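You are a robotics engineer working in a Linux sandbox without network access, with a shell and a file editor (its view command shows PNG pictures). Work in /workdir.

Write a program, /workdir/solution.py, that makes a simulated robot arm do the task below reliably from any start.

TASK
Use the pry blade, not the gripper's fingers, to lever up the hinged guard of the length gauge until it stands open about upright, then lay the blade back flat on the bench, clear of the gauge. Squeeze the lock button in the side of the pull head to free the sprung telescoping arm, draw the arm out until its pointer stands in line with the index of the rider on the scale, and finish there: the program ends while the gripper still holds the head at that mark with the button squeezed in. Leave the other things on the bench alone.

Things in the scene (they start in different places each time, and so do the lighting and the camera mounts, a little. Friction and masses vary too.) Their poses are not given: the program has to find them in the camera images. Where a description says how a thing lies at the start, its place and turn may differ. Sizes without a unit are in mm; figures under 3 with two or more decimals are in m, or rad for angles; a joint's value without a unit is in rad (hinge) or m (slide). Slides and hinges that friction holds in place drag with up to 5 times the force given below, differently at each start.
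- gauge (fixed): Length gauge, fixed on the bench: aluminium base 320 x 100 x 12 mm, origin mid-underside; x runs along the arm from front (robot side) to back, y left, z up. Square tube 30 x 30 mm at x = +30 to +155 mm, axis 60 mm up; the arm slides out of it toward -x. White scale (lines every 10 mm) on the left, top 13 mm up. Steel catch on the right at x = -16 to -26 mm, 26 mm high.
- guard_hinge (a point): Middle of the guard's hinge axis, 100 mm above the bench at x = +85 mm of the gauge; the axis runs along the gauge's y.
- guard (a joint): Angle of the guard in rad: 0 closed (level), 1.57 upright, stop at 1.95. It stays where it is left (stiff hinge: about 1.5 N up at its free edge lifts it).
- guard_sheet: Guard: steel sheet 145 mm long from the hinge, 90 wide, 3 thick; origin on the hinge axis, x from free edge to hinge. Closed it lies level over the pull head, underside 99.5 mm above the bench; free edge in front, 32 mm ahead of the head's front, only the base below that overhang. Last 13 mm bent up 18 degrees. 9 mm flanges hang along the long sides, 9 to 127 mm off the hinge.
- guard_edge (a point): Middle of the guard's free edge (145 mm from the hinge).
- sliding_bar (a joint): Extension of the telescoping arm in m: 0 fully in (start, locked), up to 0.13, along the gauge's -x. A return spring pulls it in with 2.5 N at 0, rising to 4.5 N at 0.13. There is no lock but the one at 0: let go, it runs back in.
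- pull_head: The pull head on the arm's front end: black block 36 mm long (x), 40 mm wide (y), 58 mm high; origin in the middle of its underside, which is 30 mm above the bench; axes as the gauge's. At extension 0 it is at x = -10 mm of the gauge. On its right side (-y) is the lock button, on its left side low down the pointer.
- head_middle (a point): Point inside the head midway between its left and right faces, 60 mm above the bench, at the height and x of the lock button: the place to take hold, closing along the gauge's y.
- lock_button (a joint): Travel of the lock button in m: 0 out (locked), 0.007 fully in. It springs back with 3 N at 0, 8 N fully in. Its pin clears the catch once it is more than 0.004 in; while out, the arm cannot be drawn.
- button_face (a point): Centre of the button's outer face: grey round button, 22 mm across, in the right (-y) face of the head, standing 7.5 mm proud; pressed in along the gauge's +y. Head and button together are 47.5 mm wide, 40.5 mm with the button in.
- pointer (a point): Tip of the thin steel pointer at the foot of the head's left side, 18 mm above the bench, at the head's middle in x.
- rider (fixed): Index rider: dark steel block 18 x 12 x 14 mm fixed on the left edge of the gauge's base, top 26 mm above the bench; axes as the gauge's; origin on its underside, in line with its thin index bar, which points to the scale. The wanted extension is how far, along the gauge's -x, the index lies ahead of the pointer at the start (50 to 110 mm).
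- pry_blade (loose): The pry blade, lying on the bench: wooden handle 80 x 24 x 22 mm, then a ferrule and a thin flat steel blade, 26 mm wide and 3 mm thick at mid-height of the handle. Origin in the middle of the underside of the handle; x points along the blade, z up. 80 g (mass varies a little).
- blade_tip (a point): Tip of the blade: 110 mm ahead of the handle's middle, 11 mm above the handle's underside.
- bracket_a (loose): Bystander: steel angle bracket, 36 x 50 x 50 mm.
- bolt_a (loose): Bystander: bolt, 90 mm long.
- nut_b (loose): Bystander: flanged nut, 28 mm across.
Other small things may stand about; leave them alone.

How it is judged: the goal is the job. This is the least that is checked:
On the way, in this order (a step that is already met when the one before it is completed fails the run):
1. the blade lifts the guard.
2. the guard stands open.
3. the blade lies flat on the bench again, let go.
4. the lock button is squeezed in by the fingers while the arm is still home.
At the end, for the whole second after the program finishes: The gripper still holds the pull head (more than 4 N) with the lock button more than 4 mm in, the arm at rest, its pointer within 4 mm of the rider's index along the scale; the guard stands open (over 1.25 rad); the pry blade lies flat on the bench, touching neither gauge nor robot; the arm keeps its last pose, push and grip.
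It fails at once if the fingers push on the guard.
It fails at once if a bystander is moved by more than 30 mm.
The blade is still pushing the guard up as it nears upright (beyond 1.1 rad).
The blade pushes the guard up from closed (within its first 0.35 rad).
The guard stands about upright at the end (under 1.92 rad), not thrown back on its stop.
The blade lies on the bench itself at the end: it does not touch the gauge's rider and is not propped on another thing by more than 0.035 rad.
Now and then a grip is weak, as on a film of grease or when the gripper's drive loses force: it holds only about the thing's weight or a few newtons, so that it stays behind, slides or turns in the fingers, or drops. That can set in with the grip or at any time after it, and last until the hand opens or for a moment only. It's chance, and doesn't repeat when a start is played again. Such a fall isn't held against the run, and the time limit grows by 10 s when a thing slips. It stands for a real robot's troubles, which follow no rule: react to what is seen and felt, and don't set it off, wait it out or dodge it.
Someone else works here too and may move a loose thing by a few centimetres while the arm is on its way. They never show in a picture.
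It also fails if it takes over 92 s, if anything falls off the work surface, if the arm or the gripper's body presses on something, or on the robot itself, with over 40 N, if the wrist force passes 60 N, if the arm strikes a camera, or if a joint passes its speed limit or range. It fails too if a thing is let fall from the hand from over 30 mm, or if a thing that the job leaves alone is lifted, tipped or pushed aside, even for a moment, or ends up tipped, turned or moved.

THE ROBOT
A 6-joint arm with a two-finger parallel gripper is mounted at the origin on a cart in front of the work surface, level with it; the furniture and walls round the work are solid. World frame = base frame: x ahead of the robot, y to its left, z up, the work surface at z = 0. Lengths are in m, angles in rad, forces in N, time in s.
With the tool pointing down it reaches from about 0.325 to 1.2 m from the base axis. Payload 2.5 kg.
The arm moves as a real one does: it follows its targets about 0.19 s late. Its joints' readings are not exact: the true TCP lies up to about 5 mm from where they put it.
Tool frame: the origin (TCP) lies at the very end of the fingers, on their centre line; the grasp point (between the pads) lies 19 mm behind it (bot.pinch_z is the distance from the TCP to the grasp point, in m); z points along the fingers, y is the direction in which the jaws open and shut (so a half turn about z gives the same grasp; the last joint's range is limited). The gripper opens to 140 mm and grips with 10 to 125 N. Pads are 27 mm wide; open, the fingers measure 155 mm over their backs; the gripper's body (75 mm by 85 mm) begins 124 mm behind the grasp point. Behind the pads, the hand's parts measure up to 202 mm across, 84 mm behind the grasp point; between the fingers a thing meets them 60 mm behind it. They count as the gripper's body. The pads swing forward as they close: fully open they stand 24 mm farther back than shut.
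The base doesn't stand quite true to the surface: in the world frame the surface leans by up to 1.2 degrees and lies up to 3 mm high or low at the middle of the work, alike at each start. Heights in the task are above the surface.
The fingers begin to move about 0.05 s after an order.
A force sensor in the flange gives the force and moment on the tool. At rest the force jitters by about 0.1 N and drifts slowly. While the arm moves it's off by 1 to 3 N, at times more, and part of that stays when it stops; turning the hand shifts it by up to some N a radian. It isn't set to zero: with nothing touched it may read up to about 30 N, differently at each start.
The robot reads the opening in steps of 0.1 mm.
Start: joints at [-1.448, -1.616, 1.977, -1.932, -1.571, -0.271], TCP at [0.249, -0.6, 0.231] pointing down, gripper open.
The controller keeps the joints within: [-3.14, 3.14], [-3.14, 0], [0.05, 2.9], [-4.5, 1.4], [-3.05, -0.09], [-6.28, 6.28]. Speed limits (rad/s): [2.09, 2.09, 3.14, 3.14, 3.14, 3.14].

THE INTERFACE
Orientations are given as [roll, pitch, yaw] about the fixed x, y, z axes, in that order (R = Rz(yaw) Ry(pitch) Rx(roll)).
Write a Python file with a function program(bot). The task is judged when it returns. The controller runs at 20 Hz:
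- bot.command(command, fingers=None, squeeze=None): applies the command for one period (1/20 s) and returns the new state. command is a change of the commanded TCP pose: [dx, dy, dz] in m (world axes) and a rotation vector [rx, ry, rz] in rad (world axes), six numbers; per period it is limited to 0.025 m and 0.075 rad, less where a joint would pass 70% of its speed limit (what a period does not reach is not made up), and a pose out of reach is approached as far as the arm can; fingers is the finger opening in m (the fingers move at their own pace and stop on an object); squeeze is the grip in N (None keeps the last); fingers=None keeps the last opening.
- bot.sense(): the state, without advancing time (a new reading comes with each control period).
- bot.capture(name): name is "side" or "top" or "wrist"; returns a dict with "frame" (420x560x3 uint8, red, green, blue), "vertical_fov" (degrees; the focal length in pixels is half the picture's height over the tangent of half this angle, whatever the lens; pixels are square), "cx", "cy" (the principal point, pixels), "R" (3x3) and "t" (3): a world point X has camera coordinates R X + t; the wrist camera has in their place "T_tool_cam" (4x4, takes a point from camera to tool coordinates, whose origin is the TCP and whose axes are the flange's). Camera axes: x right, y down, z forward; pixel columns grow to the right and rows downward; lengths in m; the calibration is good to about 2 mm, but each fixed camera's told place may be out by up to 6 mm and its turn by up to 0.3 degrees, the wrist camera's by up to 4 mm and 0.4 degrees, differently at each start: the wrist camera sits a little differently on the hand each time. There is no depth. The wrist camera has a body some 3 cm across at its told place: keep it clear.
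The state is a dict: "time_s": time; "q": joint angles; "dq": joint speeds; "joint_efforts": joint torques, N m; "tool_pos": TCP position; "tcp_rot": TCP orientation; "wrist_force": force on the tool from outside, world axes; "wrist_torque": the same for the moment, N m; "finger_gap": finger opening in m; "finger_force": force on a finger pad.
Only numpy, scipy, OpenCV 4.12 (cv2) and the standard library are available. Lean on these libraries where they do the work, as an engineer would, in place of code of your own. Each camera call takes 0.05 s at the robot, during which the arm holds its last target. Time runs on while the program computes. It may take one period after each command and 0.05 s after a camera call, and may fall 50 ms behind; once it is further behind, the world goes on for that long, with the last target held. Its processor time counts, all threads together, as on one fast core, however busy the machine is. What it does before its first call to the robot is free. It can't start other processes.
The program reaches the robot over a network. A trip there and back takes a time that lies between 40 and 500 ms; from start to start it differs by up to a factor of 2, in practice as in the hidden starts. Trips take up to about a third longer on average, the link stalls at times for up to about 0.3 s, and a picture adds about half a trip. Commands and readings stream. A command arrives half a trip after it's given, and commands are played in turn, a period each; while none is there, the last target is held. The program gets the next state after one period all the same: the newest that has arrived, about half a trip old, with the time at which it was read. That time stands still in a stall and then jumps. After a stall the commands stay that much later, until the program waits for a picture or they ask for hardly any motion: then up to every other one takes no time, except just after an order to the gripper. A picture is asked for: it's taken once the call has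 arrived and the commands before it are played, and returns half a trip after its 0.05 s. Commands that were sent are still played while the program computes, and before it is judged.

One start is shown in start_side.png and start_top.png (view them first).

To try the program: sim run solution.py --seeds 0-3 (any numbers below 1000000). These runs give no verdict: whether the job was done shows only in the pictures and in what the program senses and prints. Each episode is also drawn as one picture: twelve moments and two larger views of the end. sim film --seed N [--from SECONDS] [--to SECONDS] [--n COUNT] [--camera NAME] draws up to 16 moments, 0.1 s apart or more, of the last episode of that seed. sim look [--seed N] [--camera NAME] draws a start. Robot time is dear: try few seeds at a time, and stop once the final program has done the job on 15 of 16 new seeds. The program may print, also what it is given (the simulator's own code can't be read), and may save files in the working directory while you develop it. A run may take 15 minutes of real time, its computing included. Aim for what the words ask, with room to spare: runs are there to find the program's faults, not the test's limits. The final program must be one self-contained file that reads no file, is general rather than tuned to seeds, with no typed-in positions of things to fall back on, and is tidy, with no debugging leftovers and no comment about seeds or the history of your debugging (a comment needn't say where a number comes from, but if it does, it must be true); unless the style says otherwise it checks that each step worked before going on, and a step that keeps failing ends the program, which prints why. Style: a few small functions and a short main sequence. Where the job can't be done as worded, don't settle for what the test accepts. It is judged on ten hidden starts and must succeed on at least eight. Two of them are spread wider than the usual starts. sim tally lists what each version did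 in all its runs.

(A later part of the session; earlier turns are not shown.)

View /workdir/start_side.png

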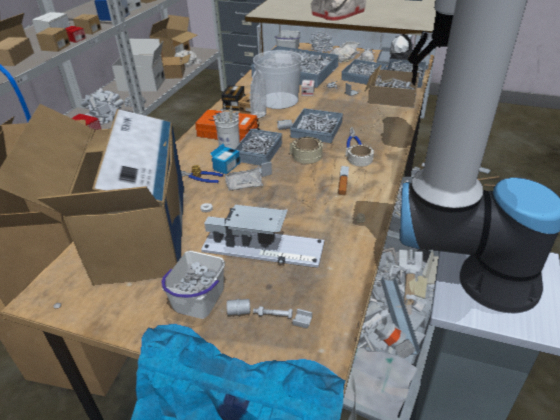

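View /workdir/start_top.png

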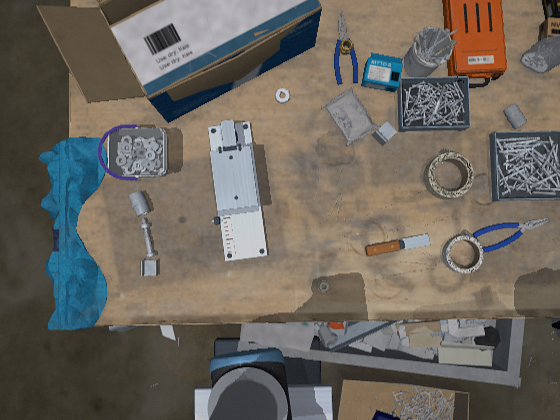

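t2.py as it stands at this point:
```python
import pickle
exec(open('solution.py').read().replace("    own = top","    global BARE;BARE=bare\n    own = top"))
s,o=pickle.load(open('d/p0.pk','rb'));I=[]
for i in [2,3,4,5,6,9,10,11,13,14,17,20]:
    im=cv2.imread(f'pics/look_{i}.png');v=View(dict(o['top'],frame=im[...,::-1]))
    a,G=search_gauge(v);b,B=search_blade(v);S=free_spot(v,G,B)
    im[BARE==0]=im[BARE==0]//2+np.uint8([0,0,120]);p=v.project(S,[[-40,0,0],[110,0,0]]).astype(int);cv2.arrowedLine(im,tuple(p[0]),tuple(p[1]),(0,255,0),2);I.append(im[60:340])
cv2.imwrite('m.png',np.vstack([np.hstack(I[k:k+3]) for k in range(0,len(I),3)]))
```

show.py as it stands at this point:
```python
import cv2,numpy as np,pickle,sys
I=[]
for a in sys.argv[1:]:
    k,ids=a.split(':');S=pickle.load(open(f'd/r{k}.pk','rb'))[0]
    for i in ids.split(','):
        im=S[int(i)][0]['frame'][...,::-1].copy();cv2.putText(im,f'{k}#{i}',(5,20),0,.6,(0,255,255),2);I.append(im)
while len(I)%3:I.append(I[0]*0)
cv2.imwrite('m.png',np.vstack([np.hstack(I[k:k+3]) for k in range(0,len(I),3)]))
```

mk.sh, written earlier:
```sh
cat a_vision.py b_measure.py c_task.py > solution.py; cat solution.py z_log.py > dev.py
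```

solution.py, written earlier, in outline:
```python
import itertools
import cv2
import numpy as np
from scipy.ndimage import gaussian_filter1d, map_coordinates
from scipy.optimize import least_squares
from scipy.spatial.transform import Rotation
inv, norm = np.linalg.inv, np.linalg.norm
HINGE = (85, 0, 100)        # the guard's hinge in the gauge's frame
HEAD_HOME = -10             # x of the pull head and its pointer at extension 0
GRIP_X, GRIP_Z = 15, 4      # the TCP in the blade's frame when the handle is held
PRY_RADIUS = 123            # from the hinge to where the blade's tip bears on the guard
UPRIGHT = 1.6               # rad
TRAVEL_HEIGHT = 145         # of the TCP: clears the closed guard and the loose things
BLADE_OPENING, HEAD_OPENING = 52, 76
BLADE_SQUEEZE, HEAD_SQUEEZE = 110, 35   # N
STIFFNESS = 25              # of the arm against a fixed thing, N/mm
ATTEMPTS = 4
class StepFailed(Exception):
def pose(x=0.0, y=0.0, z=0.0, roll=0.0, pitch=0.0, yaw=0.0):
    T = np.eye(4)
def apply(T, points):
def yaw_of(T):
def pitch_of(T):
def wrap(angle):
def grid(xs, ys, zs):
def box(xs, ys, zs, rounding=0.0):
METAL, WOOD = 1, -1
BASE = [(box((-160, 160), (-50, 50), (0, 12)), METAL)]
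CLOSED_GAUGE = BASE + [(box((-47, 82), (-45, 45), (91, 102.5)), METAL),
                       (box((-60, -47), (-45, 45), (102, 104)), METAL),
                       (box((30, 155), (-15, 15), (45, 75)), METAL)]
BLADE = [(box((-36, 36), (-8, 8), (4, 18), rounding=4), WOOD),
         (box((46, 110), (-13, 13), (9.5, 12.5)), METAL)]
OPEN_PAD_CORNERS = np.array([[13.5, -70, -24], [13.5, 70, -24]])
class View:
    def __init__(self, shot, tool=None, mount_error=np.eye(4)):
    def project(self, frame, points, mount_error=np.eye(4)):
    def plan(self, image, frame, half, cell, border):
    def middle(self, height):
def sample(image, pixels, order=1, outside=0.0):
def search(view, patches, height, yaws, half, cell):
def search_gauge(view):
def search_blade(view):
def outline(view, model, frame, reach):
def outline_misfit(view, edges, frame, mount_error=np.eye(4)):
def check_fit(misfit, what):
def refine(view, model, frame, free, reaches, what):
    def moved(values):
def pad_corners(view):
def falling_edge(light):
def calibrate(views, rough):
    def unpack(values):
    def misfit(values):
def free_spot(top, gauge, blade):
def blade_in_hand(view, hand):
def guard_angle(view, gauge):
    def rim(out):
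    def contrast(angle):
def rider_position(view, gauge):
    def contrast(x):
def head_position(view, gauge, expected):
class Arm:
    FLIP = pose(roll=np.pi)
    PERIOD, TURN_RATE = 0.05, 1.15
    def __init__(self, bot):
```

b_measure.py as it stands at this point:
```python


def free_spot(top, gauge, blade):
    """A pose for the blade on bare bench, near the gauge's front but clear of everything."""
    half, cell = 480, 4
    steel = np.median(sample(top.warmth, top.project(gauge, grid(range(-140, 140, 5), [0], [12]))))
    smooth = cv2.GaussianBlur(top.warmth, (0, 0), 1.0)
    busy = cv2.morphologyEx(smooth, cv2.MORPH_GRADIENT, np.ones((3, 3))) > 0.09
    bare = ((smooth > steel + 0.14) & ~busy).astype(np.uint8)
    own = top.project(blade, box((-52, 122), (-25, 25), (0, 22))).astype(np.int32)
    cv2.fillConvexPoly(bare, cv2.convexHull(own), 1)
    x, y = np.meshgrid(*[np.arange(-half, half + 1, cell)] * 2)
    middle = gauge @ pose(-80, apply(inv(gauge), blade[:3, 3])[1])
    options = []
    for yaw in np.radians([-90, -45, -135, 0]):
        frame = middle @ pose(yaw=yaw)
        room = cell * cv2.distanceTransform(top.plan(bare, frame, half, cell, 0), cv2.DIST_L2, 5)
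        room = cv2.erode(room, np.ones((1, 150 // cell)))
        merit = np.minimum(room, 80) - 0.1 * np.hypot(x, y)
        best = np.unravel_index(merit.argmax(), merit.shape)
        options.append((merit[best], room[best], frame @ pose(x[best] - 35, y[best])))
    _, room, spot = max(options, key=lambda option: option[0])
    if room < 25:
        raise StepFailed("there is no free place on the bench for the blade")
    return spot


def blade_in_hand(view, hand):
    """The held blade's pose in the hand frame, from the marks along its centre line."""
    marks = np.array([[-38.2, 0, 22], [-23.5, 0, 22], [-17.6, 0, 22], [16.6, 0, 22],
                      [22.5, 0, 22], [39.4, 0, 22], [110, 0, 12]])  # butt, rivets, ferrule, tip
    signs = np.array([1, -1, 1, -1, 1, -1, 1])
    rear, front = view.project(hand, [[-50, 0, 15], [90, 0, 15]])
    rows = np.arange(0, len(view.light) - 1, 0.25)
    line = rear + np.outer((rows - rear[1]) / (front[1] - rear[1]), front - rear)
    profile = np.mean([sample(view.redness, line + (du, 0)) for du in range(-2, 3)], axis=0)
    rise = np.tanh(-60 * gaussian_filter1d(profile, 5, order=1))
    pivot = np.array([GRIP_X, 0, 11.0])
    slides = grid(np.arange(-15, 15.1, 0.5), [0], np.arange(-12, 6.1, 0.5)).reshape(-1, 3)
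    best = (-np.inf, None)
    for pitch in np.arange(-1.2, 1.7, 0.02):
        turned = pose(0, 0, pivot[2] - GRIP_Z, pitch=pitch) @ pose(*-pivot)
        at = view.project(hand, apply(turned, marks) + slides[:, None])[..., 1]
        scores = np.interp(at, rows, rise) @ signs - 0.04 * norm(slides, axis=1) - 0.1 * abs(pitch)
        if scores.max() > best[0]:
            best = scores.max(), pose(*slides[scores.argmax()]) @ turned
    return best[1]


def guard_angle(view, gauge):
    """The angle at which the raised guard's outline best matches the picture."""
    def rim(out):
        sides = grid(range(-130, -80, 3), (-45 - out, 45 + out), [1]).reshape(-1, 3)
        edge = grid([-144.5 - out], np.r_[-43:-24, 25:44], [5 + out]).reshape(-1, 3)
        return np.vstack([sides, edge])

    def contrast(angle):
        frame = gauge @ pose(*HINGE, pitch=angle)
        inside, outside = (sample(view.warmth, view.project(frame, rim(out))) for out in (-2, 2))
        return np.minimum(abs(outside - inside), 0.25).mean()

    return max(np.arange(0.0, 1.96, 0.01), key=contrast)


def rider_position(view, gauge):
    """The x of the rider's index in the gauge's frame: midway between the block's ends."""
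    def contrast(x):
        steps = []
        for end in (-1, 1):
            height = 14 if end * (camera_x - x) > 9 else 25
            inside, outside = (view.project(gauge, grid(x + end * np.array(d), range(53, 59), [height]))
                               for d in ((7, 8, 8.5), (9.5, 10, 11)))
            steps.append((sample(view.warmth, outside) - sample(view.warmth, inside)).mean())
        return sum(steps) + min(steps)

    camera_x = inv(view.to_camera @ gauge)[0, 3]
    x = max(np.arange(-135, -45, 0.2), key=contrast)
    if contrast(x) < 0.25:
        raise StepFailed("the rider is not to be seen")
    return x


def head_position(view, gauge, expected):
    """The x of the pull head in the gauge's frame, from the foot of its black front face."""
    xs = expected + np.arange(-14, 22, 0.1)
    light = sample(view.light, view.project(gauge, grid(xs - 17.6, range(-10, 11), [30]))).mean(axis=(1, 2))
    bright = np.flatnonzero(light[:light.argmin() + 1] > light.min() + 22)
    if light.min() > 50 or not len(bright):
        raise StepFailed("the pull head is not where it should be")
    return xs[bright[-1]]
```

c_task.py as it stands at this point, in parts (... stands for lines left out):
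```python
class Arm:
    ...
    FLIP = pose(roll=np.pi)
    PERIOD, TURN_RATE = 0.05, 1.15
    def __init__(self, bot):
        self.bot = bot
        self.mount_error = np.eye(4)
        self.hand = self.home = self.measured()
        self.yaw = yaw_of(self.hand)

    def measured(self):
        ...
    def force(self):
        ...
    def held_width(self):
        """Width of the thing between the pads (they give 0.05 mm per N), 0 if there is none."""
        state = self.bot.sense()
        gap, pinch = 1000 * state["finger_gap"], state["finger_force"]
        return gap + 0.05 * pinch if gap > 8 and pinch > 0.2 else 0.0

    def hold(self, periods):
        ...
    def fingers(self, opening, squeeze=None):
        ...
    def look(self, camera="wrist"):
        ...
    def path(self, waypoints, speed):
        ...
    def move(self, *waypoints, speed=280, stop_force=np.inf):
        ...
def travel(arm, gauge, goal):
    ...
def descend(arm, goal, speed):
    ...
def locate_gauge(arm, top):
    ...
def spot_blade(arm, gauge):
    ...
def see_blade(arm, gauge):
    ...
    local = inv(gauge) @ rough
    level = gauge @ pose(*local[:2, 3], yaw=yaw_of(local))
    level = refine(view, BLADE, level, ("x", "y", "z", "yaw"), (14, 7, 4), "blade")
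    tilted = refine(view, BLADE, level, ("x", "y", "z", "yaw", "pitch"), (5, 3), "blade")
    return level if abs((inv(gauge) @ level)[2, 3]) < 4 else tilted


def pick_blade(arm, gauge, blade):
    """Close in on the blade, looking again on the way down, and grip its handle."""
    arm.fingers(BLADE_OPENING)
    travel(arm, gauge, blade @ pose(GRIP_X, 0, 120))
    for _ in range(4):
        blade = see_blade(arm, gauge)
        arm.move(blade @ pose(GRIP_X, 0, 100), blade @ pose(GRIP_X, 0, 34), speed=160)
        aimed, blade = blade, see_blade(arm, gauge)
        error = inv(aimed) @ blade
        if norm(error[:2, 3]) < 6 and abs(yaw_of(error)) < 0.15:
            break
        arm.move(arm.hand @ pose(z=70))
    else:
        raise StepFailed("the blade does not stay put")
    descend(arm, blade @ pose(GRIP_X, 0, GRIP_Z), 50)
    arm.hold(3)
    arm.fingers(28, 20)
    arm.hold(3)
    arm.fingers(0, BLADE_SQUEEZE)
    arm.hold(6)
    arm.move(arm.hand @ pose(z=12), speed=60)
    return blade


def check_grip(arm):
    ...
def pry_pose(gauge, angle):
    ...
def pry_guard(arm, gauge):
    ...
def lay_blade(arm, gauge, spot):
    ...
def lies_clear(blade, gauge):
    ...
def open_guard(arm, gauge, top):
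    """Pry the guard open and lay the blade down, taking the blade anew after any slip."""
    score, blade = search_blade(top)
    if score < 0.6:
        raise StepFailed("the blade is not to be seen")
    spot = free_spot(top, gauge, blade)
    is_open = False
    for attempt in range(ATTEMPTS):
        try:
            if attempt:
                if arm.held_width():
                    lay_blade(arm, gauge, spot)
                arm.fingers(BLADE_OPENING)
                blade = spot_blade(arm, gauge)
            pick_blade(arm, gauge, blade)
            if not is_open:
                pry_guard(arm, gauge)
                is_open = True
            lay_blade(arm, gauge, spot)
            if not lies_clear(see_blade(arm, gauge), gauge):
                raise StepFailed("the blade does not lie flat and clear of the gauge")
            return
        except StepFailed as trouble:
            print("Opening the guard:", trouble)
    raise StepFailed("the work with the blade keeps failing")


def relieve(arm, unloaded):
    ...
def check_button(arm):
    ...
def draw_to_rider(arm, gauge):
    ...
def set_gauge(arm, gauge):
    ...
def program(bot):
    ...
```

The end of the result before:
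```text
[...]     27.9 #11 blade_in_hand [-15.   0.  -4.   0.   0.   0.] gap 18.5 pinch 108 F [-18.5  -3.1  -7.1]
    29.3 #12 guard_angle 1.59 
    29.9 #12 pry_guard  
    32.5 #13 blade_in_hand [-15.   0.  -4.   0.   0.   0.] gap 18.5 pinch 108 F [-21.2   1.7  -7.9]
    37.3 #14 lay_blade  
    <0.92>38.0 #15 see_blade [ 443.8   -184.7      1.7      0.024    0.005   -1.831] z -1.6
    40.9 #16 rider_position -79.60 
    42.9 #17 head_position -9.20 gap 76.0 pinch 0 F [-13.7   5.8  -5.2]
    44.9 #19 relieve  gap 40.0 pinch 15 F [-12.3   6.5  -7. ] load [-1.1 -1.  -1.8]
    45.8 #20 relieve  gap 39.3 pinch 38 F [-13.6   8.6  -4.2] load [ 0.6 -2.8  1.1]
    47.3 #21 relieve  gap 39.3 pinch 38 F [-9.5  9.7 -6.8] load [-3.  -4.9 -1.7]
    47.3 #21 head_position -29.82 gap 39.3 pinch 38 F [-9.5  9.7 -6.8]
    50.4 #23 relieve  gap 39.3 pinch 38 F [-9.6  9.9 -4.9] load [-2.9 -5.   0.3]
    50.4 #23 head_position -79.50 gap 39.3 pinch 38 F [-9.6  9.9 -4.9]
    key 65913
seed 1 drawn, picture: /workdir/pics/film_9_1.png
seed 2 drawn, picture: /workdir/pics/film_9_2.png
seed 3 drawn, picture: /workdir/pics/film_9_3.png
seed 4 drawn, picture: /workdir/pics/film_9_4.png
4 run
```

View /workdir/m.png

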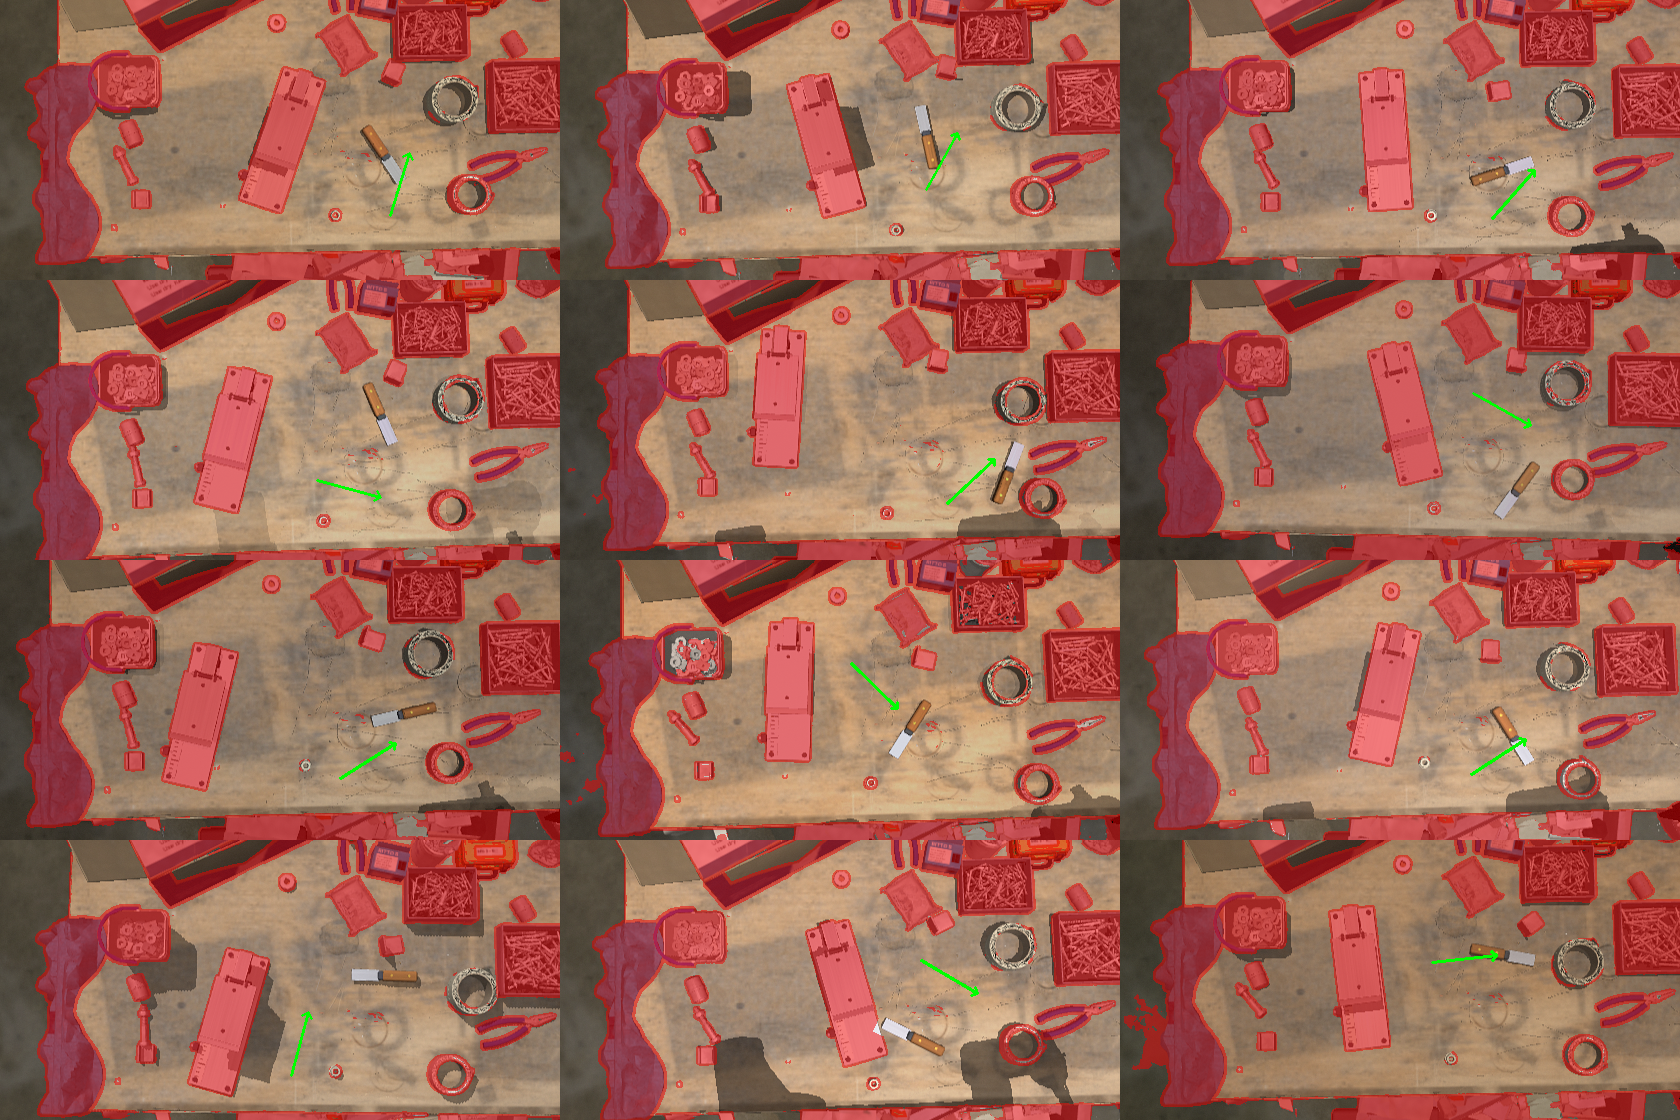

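```bash
cd /workdir; python3 - <<'E'
s=open('b_measure.py').read()
s=s.replace("np.ones((3, 3))) > 0.09\n","np.ones((3, 3))) > 0.12\n    busy |= cv2.morphologyEx(np.log(cv2.blur(top.light, (2, 2))), cv2.MORPH_TOPHAT, np.ones((7, 7))) > 0.15\n    busy |= cv2.morphologyEx(cv2.blur(top.redness, (2, 2)), cv2.MORPH_BLACKHAT, np.ones((9, 9))) > 0.075\n")
open('b_measure.py','w').write(s)
s=open('c_task.py').read()
s=s.replace("if gap > 8 and pinch > 0.2 else","if self.closed and gap > 8 else")
s=s.replace("        self.mount_error = np.eye(4)\n","        self.mount_error = np.eye(4)\n        self.closed = False\n")
s=s.replace("squeeze=None):\n","squeeze=None):\n        self.closed = opening == 0\n")
s=s.replace("""            pick_blade(arm, gauge, blade)
""","""            blade = pick_blade(arm, gauge, blade)
            if not attempt:
                spot = spot @ pose(z=(inv(spot) @ blade)[2, 3])  # the bench's height, seen close up
""")
open('c_task.py','w').write(s)
E
cat > fault.sh <<'E'
# usage: fault.sh name counter count delay_s gap_mm duration_s
cat dev.py > f_$1.py; cat >> f_$1.py <<P
def FAULT(ctx,bot,k):
    if ctx.get('$2',0)>=$3 and not ctx.get('done'):
        ctx['n']+=1
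        if ctx['n']==int($4*20): print('FAULT',bot.sense()['time_s']); return dict(fingers=$5/1000)
        if ctx['n']>$4*20 and k.get('fingers'): ctx['done']=1
        elif ctx['n']==int(($4+$6)*20): ctx['done']=1; return dict(fingers=0)
    return k
P
E
sh mk.sh; python3 t2.py
sh fault.sh A blade_in_hand 1 1.6 27 1; sh fault.sh B blade_in_hand 3 0.1 23.9 99; sh fault.sh C blade_in_hand 3 0.5 26 0.8;  sh fault.sh D head_position 2 0.8 44 0.15
sim run f_A.py --seeds 5; sim run f_B.py --seeds 6; sim run f_C.py --seeds 7; sim run f_D.py --seeds 8
```

View /workdir/m.png

```text
seed 5: ran (66.82 s, 2.82 s of it while the program computed)
  peaks (forces smoothed over 0.04 s; joint_speed as a share of its limit): {'wrist_N': 18.97, 'joint_speed': 0.39}
  printed:
    7.8 #3 calibrate [638.2    91.8     8.7     0.006  -0.029  -0.068] [-1.4   -3.3    1.9   -0.001  0.003 -0.005] 
    <0.95>8.0 #3 free_spot [ 550.8   -334.8      4.3      0.016    0.025   -2.424] 
    <0.96>11.2 #4 see_blade [ 421.2   -428.3      1.2      0.015   -0.025   -0.401] z 1.0
    <0.95>12.9 #5 see_blade [ 421.4   -428.4      1.4      0.015   -0.025   -0.4  ] z 1.2
    15.9 #6 blade_in_hand [-15.2    0.    -4.2    0.     0.02   0.  ] gap 18.4 pinch 108 F [  1.4 -21.4  -5.1]
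    FAULT 17.475
    Opening the guard: the blade is not in the fingers
    <0.63><0.95><0.93>23.9 #10 see_blade [ 460.7   -196.8      2.5     -0.003   -0.029    0.249] z 0.2
    <0.93>25.6 #11 see_blade [ 461.    -196.7      2.6     -0.003   -0.029    0.25 ] z 0.3
    28.7 #12 blade_in_hand [-15.2    0.    -4.7    0.     0.02   0.  ] gap 18.4 pinch 108 F [  1.  -24.4  -5.5]
    31.7 #13 blade_in_hand [-15.2    0.    -4.7    0.     0.02   0.  ] gap 18.4 pinch 108 F [  0.9 -23.1  -4.1]
    34.5 #14 blade_in_hand [-15.2    0.    -4.7    0.     0.02   0.  ] gap 18.4 pinch 108 F [  1.3 -22.1  -7.8]
    36.5 #15 blade_in_hand [-14.5   0.   -3.5   0.    0.    0. ] gap 18.4 pinch 108 F [  0.1 -22.2  -8. ]
    38.5 #16 blade_in_hand [-15.2    0.    -4.7    0.     0.02   0.  ] gap 18.4 pinch 108 F [ -2.2 -22.6  -6.9]
    40.6 #17 blade_in_hand [-15.2    0.    -4.7    0.     0.02   0.  ] gap 18.4 pinch 108 F [ -2.3 -23.1  -4.9]
    42.0 #18 guard_angle 1.60 
    42.7 #18 pry_guard  
    46.1 #19 blade_in_hand [-14.7    0.    -3.7    0.     0.02   0.  ] gap 18.4 pinch 108 F [  8.2 -20.7  -4.4]
    50.9 #20 lay_blade  
    <0.96>51.7 #21 see_blade [ 551.    -334.7      5.       0.016    0.025   -2.419] z 0.7
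    55.2 #22 rider_position -85.80 
    57.2 #23 head_position -10.90 gap 76.0 pinch 0 F [  9.3 -23.9  -3.1]
    59.5 #25 relieve  gap 40.1 pinch 15 F [ 10.8 -20.6  -2.4] load [-1.3 -3.4  0.7]
    61.5 #27 relieve  gap 39.3 pinch 36 F [ 10.2 -20.2  -3.1] load [-0.7 -3.7 -0.1]
    63.0 #28 relieve  gap 39.3 pinch 36 F [ 12.9 -22.1  -3.7] load [-3.5 -2.  -0.8]
    63.0 #28 head_position -29.85 gap 39.3 pinch 36 F [ 12.9 -22.1  -3.7]
    65.4 #29 relieve  gap 39.3 pinch 36 F [ 14.4 -21.8  -2. ] load [-5.  -2.4  0.9]
    65.4 #29 head_position -85.45 gap 39.3 pinch 36 F [ 14.4 -21.8  -2. ]
    key 44953
seed 5 drawn, picture: /workdir/pics/film_10_5.png
1 run
seed 6: ran (74.48 s, 3.38 s of it while the program computed)
  peaks (forces smoothed over 0.04 s; joint_speed as a share of its limit): {'wrist_N': 24.01, 'joint_speed': 0.47}
  printed:
    6.9 #3 calibrate [589.3   -64.6     8.5     0.004  -0.03    0.257] [-3.9    2.3    0.2   -0.003  0.01  -0.015] 
    <0.94>7.0 #3 free_spot [ 582.4   -277.6      5.9      0.019    0.024   -2.099] 
    <0.97>10.3 #4 see_blade [ 440.5   -348.3      3.9     -0.025    0.017    2.523] z 2.8
    <0.97>11.9 #5 see_blade [ 440.7   -347.6      3.4     -0.025    0.017    2.522] z 2.3
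    15.1 #6 blade_in_hand [-15.   0.  -4.   0.   0.   0.] gap 18.1 pinch 108 F [-10.2  10.4   2.1]
    18.9 #7 blade_in_hand [-15.7    0.    -5.2    0.     0.02   0.  ] gap 18.1 pinch 108 F [-16.5  19.4   1.8]
    21.7 #8 blade_in_hand [-15.   0.  -4.   0.   0.   0.] gap 18.1 pinch 108 F [-16.   19.2   0.1]
    FAULT 21.725
    23.6 #9 blade_in_hand [-22.5    0.    12.     0.     0.74   0.  ] gap 24.0 pinch 1 F [-16.8  18.4   1.5]
    Opening the guard: the blade has slipped in the fingers
    27.4 #10 blade_in_hand [-23.1    0.     3.8    0.     0.62   0.  ] gap 24.0 pinch 1 F [-5.3 17.7  2.6]
    31.3 #10 lay_blade  
    <0.96><0.96>33.6 #12 see_blade [ 581.8   -278.2      7.8      0.019    0.024   -2.108] z 1.9
    <0.96>35.1 #13 see_blade [ 581.2   -278.1      7.6      0.019    0.024   -2.109] z 1.7
    38.1 #14 blade_in_hand [-15.    0.   -4.5   0.    0.    0. ] gap 18.0 pinch 108 F [-5.4 17.5  1.3]
    42.1 #15 blade_in_hand [-14.3    0.    -3.3    0.    -0.02   0.  ] gap 18.0 pinch 108 F [-16.6  19.9   1.8]
    44.8 #16 blade_in_hand [-14.8    0.    -4.3    0.    -0.02   0.  ] gap 18.0 pinch 108 F [-16.   19.3  -0.3]
    46.7 #17 blade_in_hand [-14.8    0.    -4.3    0.    -0.02   0.  ] gap 18.0 pinch 108 F [-17.5  18.9  -0.7]
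    48.7 #18 blade_in_hand [-14.8    0.    -4.3    0.    -0.02   0.  ] gap 18.0 pinch 108 F [-18.   20.1   0.8]
    50.6 #19 blade_in_hand [-14.8    0.    -4.3    0.    -0.02   0.  ] gap 18.0 pinch 108 F [-17.1  19.8   1.1]
    52.0 #20 guard_angle 1.61 
    52.6 #20 pry_guard  
    55.9 #21 blade_in_hand [-14.8    0.    -4.3    0.    -0.02   0.  ] gap 18.0 pinch 108 F [-5.6 17.9  1.8]
    60.6 #22 lay_blade  
    <0.95>61.3 #23 see_blade [ 582.4   -277.3      8.2      0.018    0.024   -2.112] z 2.3
    63.8 #24 rider_position -72.00 
    65.8 #25 head_position -14.50 gap 76.0 pinch 0 F [-5.7 13.1  3. ]
    67.8 #27 relieve  gap 40.3 pinch 15 F [-3.4 17.1  0.7] load [-3.2 -3.2 -2.5]
    69.8 #29 relieve  gap 39.4 pinch 36 F [-3.6 16.7 -0.1] load [-2.9 -3.  -3.2]
    71.1 #30 relieve  gap 39.4 pinch 36 F [-3.6 15.2 -0.6] load [-2.5 -1.5 -3.7]
    71.1 #30 head_position -29.92 gap 39.4 pinch 36 F [-3.6 15.2 -0.6]
    73.1 #31 relieve  gap 39.4 pinch 36 F [-1.3 14.2  0.4] load [-4.5  0.  -2.7]
    73.1 #31 head_position -71.83 gap 39.4 pinch 36 F [-1.3 14.2  0.4]
    key 14422
seed 6 drawn, picture: /workdir/pics/film_11_6.png
1 run
seed 7: ran (43.48 s, 1.92 s of it while the program computed)
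  peaks (forces smoothed over 0.04 s; joint_speed as a share of its limit): {'wrist_N': 14.87, 'joint_speed': 0.54}
  printed:
    7.7 #4 calibrate [530.7   111.6     5.5     0.009  -0.025  -0.239] [-3.2   -0.5   -0.6   -0.004  0.002 -0.009] 
    <0.95>7.8 #4 free_spot [ 484.8   -340.5      3.       0.024   -0.011   -1.024] 
    <0.95>11.1 #5 see_blade [ 535.7   -391.3      3.9     -0.027    0.003    1.792] z -0.3
    <0.96>12.7 #6 see_blade [ 535.8   -391.       2.9     -0.027    0.003    1.792] z -1.3
    15.7 #7 blade_in_hand [-15.    0.  -14.5   0.    0.    0. ] gap 23.9 pinch 2 F [ -2.3 -18.8   1. ]
    Opening the guard: the blade has slipped in the fingers
    Opening the guard: the blade fell from the fingers
    <0.90><0.95>24.0 #10 see_blade [ 535.6   -391.3      3.8     -0.027    0.003    1.79 ] z -0.3
    <0.95>25.6 #11 see_blade [ 535.6   -391.       3.5     -0.027    0.003    1.79 ] z -0.7
    28.6 #12 blade_in_hand [-15.    0.   -4.5   0.    0.    0. ] gap 18.5 pinch 108 F [ -2.1 -17.9   0.7]
    32.4 #13 blade_in_hand [-15.    0.   -4.5   0.    0.    0. ] gap 23.3 pinch 14 F [  1.7 -12.9   1.7]
    FAULT 32.9083
    Opening the guard: the blade is not in the fingers
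    <0.85><0.85>37.6 #16 see_blade [334.9   160.      1.      0.011  -0.024  -0.32 ] z 0.6
    <0.86>39.2 #17 see_blade [335.6   160.3     2.9     0.011  -0.024  -0.313] z 2.5
    42.1 #18 blade_in_hand [-4.1   0.   -4.7   0.   -0.12  0.  ] gap 19.3 pinch 108 F [  1.9 -13.5  -0. ]
    Opening the guard: the blade has slipped in the fingers
    Stopped: the work with the blade keeps failing
    key 67532
seed 7 drawn, picture: /workdir/pics/film_12_7.png
1 run
seed 8: ran (52.82 s, 2.22 s of it while the program computed)
  peaks (forces smoothed over 0.04 s; joint_speed as a share of its limit): {'wrist_N': 14.9, 'joint_speed': 0.44}; upsets: ['pry_blade was moved 16 mm at 9.8 s']
  printed:
    7.5 #4 calibrate [610.6    60.1     7.2     0.003  -0.028  -0.047] [-3.5    0.4   -0.2   -0.003  0.003 -0.002] 
    <0.93>7.7 #4 free_spot [ 507.7   -139.6      4.       0.022   -0.018   -0.833] 
    <0.94>11.5 #5 see_blade [ 553.1   -225.2      5.1     -0.017    0.023    2.549] z -0.1
    <0.94>13.1 #6 see_blade [ 553.1   -225.       4.7     -0.017    0.023    2.549] z -0.5
    16.0 #7 blade_in_hand [-15.    0.   -4.5   0.    0.    0. ] gap 18.4 pinch 108 F [ 4.7 16.1 12.1]
    20.2 #8 blade_in_hand [-15.5   0.   -5.5   0.    0.    0. ] gap 18.4 pinch 108 F [ 7.2  1.  12.8]
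    22.8 #9 blade_in_hand [-15.   0.  -4.   0.   0.   0.] gap 18.4 pinch 108 F [8.1 0.9 7.5]
    24.7 #10 blade_in_hand [-15.   0.  -4.   0.   0.   0.] gap 18.4 pinch 108 F [5.4 1.1 8.3]
    26.7 #11 blade_in_hand [-15.   0.  -4.   0.   0.   0.] gap 18.4 pinch 108 F [ 4.1  0.6 10.3]
    28.6 #12 blade_in_hand [-14.3    0.    -3.3    0.    -0.02   0.  ] gap 18.4 pinch 108 F [ 3.   0.4 12.7]
    29.9 #13 guard_angle 1.59 
    30.6 #13 pry_guard  
    32.7 #14 blade_in_hand [-15.    0.   -4.5   0.    0.    0. ] gap 18.4 pinch 108 F [ 1.  -0.2 13. ]
    37.2 #15 lay_blade  
    <0.96>37.8 #16 see_blade [ 507.3   -139.4      3.8      0.022   -0.018   -0.835] z -0.2
    41.4 #17 rider_position -111.00 
    43.3 #18 head_position -9.50 gap 76.0 pinch 0 F [ 0.7 13.5 14.2]
    45.3 #20 relieve  gap 40.0 pinch 15 F [ 2.7 15.  13.6] load [-1.9 -1.6 -0.7]
    46.1 #21 relieve  gap 39.3 pinch 38 F [ 1.2 16.9 16.4] load [-0.4 -3.4  2.2]
    47.6 #22 relieve  gap 39.3 pinch 37 F [ 4.2 17.  13.6] load [-3.3 -3.7 -0.8]
    47.6 #22 head_position -29.86 gap 39.3 pinch 37 F [ 4.2 17.  13.6]
    FAULT 48.3167
    51.5 #24 relieve  gap 39.3 pinch 36 F [ 4.9 16.8 16.2] load [-4.2 -3.5  1.9]
    51.5 #24 head_position -110.45 gap 39.3 pinch 36 F [ 4.9 16.8 16.2]
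    key 42598
seed 8 drawn, picture: /workdir/pics/film_13_8.png
1 run
```

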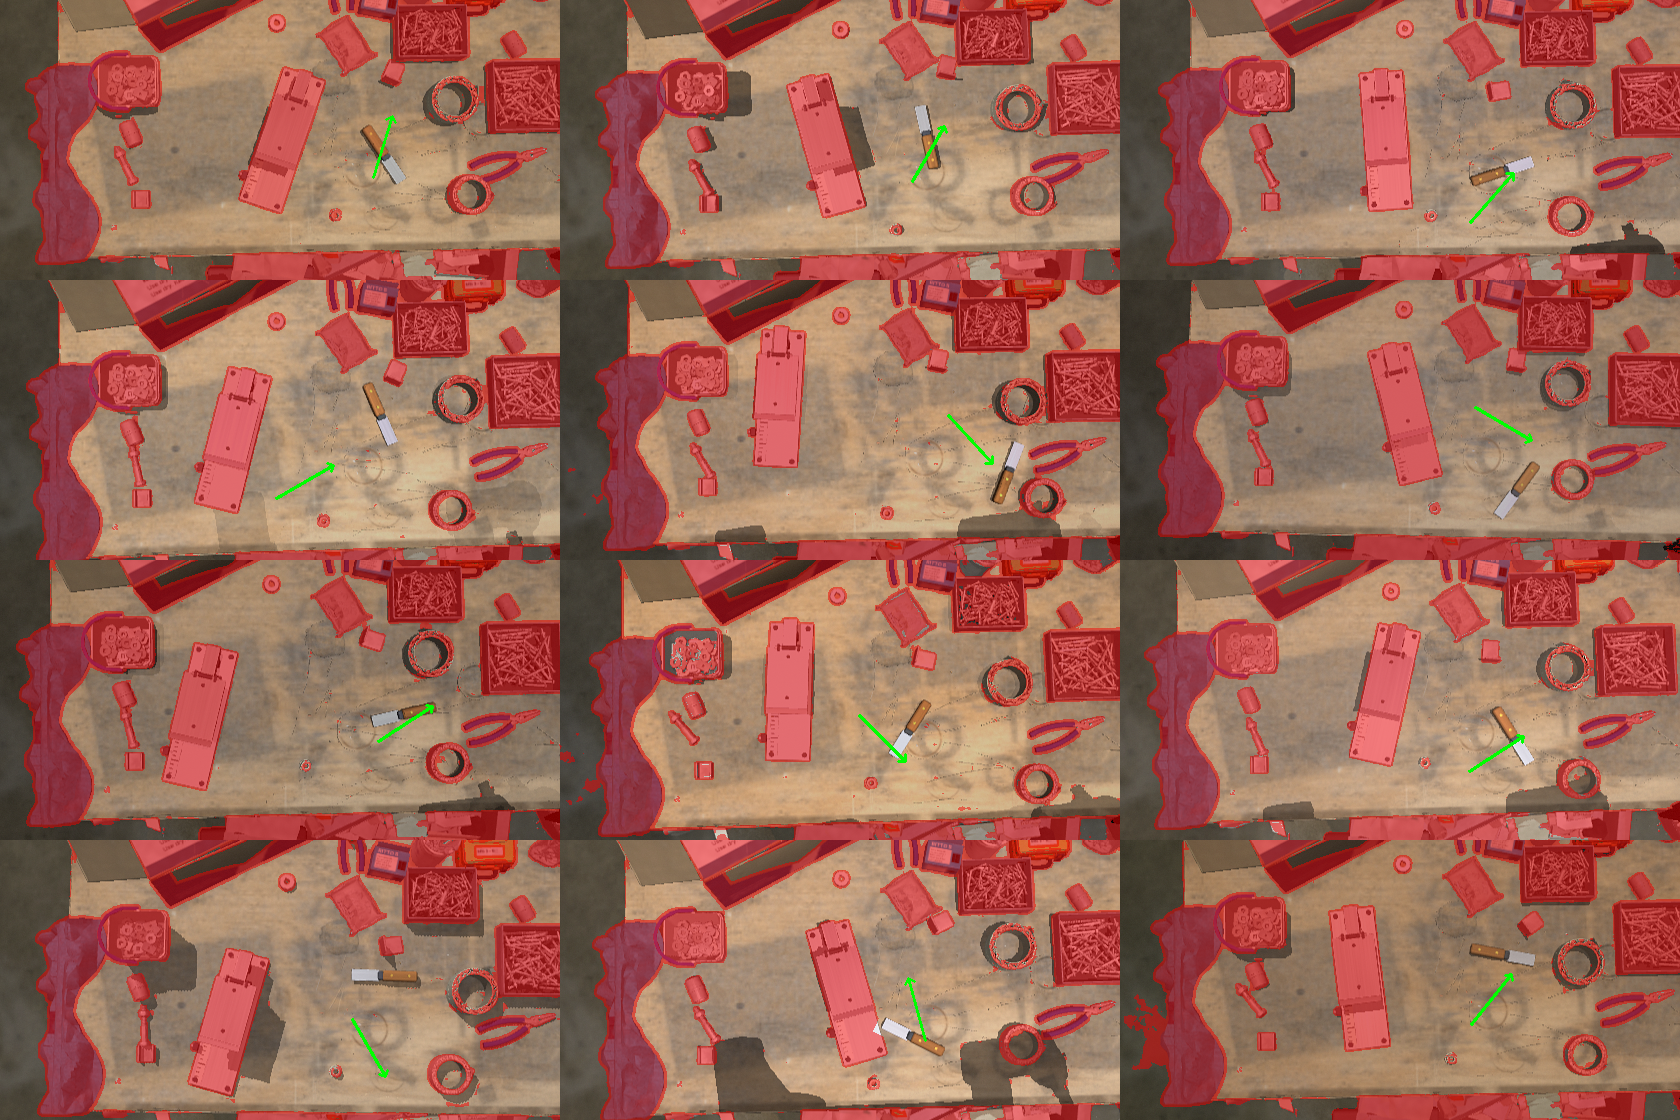

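```bash
cd /workdir; python3 show.py 14422:1,2,3,9,10,25 67532:13,17,18
```

View /workdir/m.png

```bash
cd /workdir; cat > t3.py <<'E'
from solution import *
import pickle,glob
np.set_printoptions(precision=3,suppress=True,linewidth=170)
def p6(T): return np.r_[T[:3,3].round(1),Rotation.from_matrix(T[:3,:3]).as_euler('xyz')]
tp=lambda s:pose(*s['tool_pos']*1000,*s['tcp_rot'])
for f in sorted(glob.glob('d/r*.pk')):
    S,C=pickle.load(open(f,'rb'));n,i,a,r=C[0]
    vs=[View(c,tp(s)) for c,s in S[i-2:i+1]]
    print(f,[pad_corners(v).ravel().round(1) for v in vs])
    G,M=calibrate(vs,a[0]);print('   ',p6(G),p6(M), [round((inv(G)@c[3])[2,3],1) for c in C if c[0]=='see_blade'])
    for n,i,a,r in C:
        if n=='head_position':
            v=View(S[i][0],tp(S[i][1]),C[0][3][1]);xs=a[1]+np.arange(-8,22,1)
            print('   ',sample(v.light, v.project(a[0], grid(xs - 17.6, range(-10, 11), [30]))).mean(axis=(1, 2)).round(),round(head_position(v,*a),1));break
S,C=pickle.load(open('d/r67532.pk','rb'))
for i in (13,14,16,17,18):print(S[i][1]['tool_pos'],S[i][1]['tcp_rot'],S[i][1]['q'])
E
python3 t3.py
```

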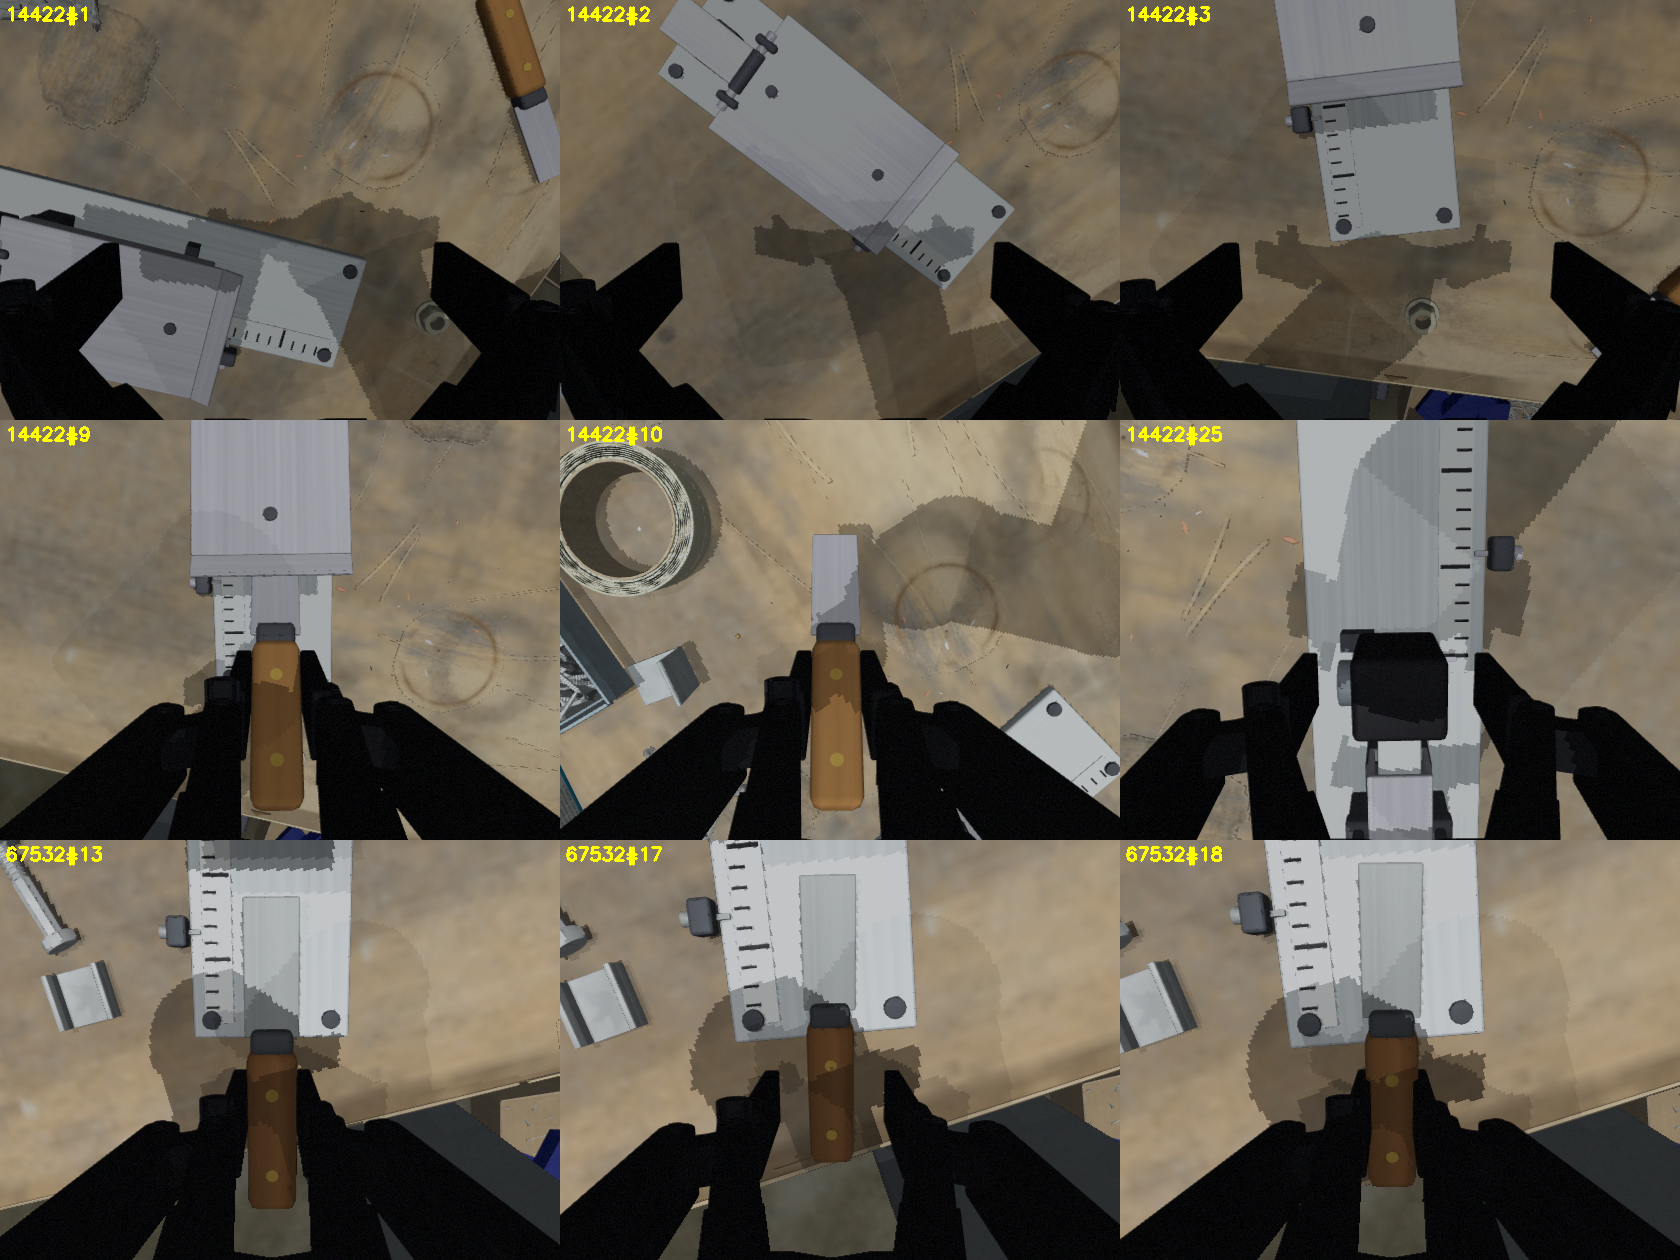

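```text
d/r14422.pk [array([119.5, 242.4, 432.8, 241.5]), array([119.5, 242.1, 432.6, 241.5]), array([119.5, 242.1, 432.8, 241.5])]
    [589.3   -64.6     8.5     0.004  -0.03    0.257] [-3.9    2.3    0.2   -0.003  0.01  -0.015] [np.float64(2.8), np.float64(2.3), np.float64(1.9), np.float64(1.7), np.float64(2.3)]
    [151. 145. 139. 100.  17.  13.  14.  14.  13.  14.  13.  14.  13.  14.  13.  14.  14.  14.  16.  20.  22.  23.  25.  24.  25.  24.  24.  24.  24.  24.] -14.5
d/r1977.pk [array([120.5, 245.6, 430.6, 244. ]), array([120.5, 245.4, 430.6, 244. ]), array([120.5, 245.4, 430.6, 244. ])]
    [626.5    95.3     8.      0.011  -0.026  -0.334] [-0.2    1.7   -0.6   -0.003 -0.003 -0.01 ] [np.float64(-1.0), np.float64(-1.2), np.float64(-0.3)]
    [198. 198. 198. 198. 192. 150. 116. 114.  46.  21.  20.  21.  20.  21.  21.  21.  21.  20.  20.  20.  20.  20.  21.  23.  27.  30.  34.  36.  36.  34.] -10.0
d/r35139.pk [array([112.7, 243.6, 422.1, 242.8]), array([112.7, 243.6, 422.1, 242.8]), array([112.7, 243.6, 422.1, 242.8])]
    [562.3   -64.6     5.5     0.01   -0.026  -0.343] [-4.6    0.9    0.2   -0.004  0.001 -0.01 ] [np.float64(-0.6), np.float64(-0.9), np.float64(0.6)]
    [125. 125. 125. 125. 125. 125. 125. 124.  45.  34.  34.  33.  33.  32.  31.  31.  30.  30.  30.  29.  29.  28.  28.  29.  30.  31.  31.  31.  31.  31.] -10.1
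d/r40326.pk [array([121.5, 244.6, 429.3, 245.7]), array([121.7, 244.4, 429.3, 245.7]), array([121.7, 244.4, 429.1, 245.7])]
    [560.5   -14.9     5.4    -0.004  -0.028   0.248] [-1.7    2.6    1.2   -0.002  0.003 -0.004] [np.float64(-0.1), np.float64(-0.7), np.float64(0.6)]
    [111. 111. 110. 111. 110. 111. 111. 102.  19.  14.  14.  14.  15.  15.  14.  15.  14.  14.  15.  14.  14.  14.  14.  15.  17.  18.  20.  20.  21.  21.] -10.3
d/r42598.pk [array([116.5, 241.9, 426.3, 242.7]), array([116.5, 241.4, 426.1, 242.7]), array([116.5, 241.4, 426.1, 242.7])]
    [610.6    60.1     7.2     0.003  -0.028  -0.047] [-3.5    0.4   -0.2   -0.003  0.003 -0.002] [np.float64(-0.1), np.float64(-0.5), np.float64(-0.2)]
    [175. 175. 175. 175. 175. 145. 139. 139. 100.  16.  16.  16.  17.  16.  16.  16.  17.  16.  16.  16.  15.  15.  16.  17.  20.  23.  25.  23.  24.  23.] -9.5
d/r44953.pk [array([122.5, 231.6, 429.1, 232.7]), array([122.5, 231.6, 428.8, 232.7]), array([122.5, 231.6, 429.1, 232.7])]
    [638.2    91.8     8.7     0.006  -0.029  -0.068] [-1.4   -3.3    1.9   -0.001  0.003 -0.005] [np.float64(1.0), np.float64(1.2), np.float64(0.2), np.float64(0.3), np.float64(0.7)]
    [227. 227. 228. 226. 212. 175. 143.  49.  17.  18.  18.  17.  18.  18.  18.  18.  17.  17.  17.  19.  21.  30.  38.  47.  51.  54.  53.  51.  50.  49.] -10.9
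d/r62142.pk [array([117.7, 240.4, 428.8, 239.8]), array([117.7, 240.4, 428.8, 239.8]), array([117.7, 240.4, 429.1, 239.8])]
    [571.7    -8.9     6.2    -0.001  -0.029   0.061] [-1.5   -0.5   -1.2   -0.005 -0.002 -0.009] [np.float64(-0.3), np.float64(-0.7), np.float64(0.4)]
    [120. 120. 120. 120. 120. 120. 120.  97.  31.  27.  27.  27.  27.  27.  27.  27.  27.  27.  27.  27.  27.  27.  27.  28.  29.  30.  31.  31.  31.  31.] -10.5
d/r65913.pk [array([121.5, 236.6, 425.6, 234.8]), array([121.5, 236.4, 425.6, 234.8]), array([121.5, 236.4, 425.6, 234.8])]
    [560.6    51.6     6.      0.005  -0.024  -0.26 ] [-0.2   -2.2    3.    -0.002 -0.005 -0.006] [np.float64(-1.8), np.float64(-1.9), np.float64(-1.6)]
    [139. 139. 138. 138. 138. 138. 138. 138. 135.  43.  34.  34.  33.  33.  33.  32.  32.  31.  30.  30.  30.  29.  29.  30.  31.  32.  34.  34.  34.  35.] -9.2
d/r67532.pk [array([116.5, 241.4, 426.6, 240. ]), array([116.5, 241.4, 426.8, 240. ]), array([116.5, 241.1, 426.6, 240. ])]
    [530.7   111.6     5.5     0.009  -0.025  -0.239] [-3.2   -0.5   -0.6   -0.004  0.002 -0.009] [np.float64(-0.3), np.float64(-1.3), np.float64(-0.3), np.float64(-0.7), np.float64(0.6), np.float64(2.5)]
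[0.356 0.153 0.082] [-3.133 -0.025 -0.238] [-0.063 -2.039  2.569 -2.127 -1.566  0.175]
[0.402 0.142 0.124] [-3.133 -0.025 -0.239] [-0.086 -1.99   2.463 -2.07  -1.566  0.153]
[0.358 0.153 0.12 ] [-3.142  0.    -0.314] [-0.058 -2.063  2.498 -2.006 -1.571  0.256]
[0.348 0.155 0.035] [-3.131 -0.024 -0.32 ] [-0.059 -1.974  2.639 -2.262 -1.566  0.261]
[0.349 0.156 0.019] [-3.131 -0.024 -0.313] [-0.058 -1.934  2.657 -2.32  -1.566  0.255]
```

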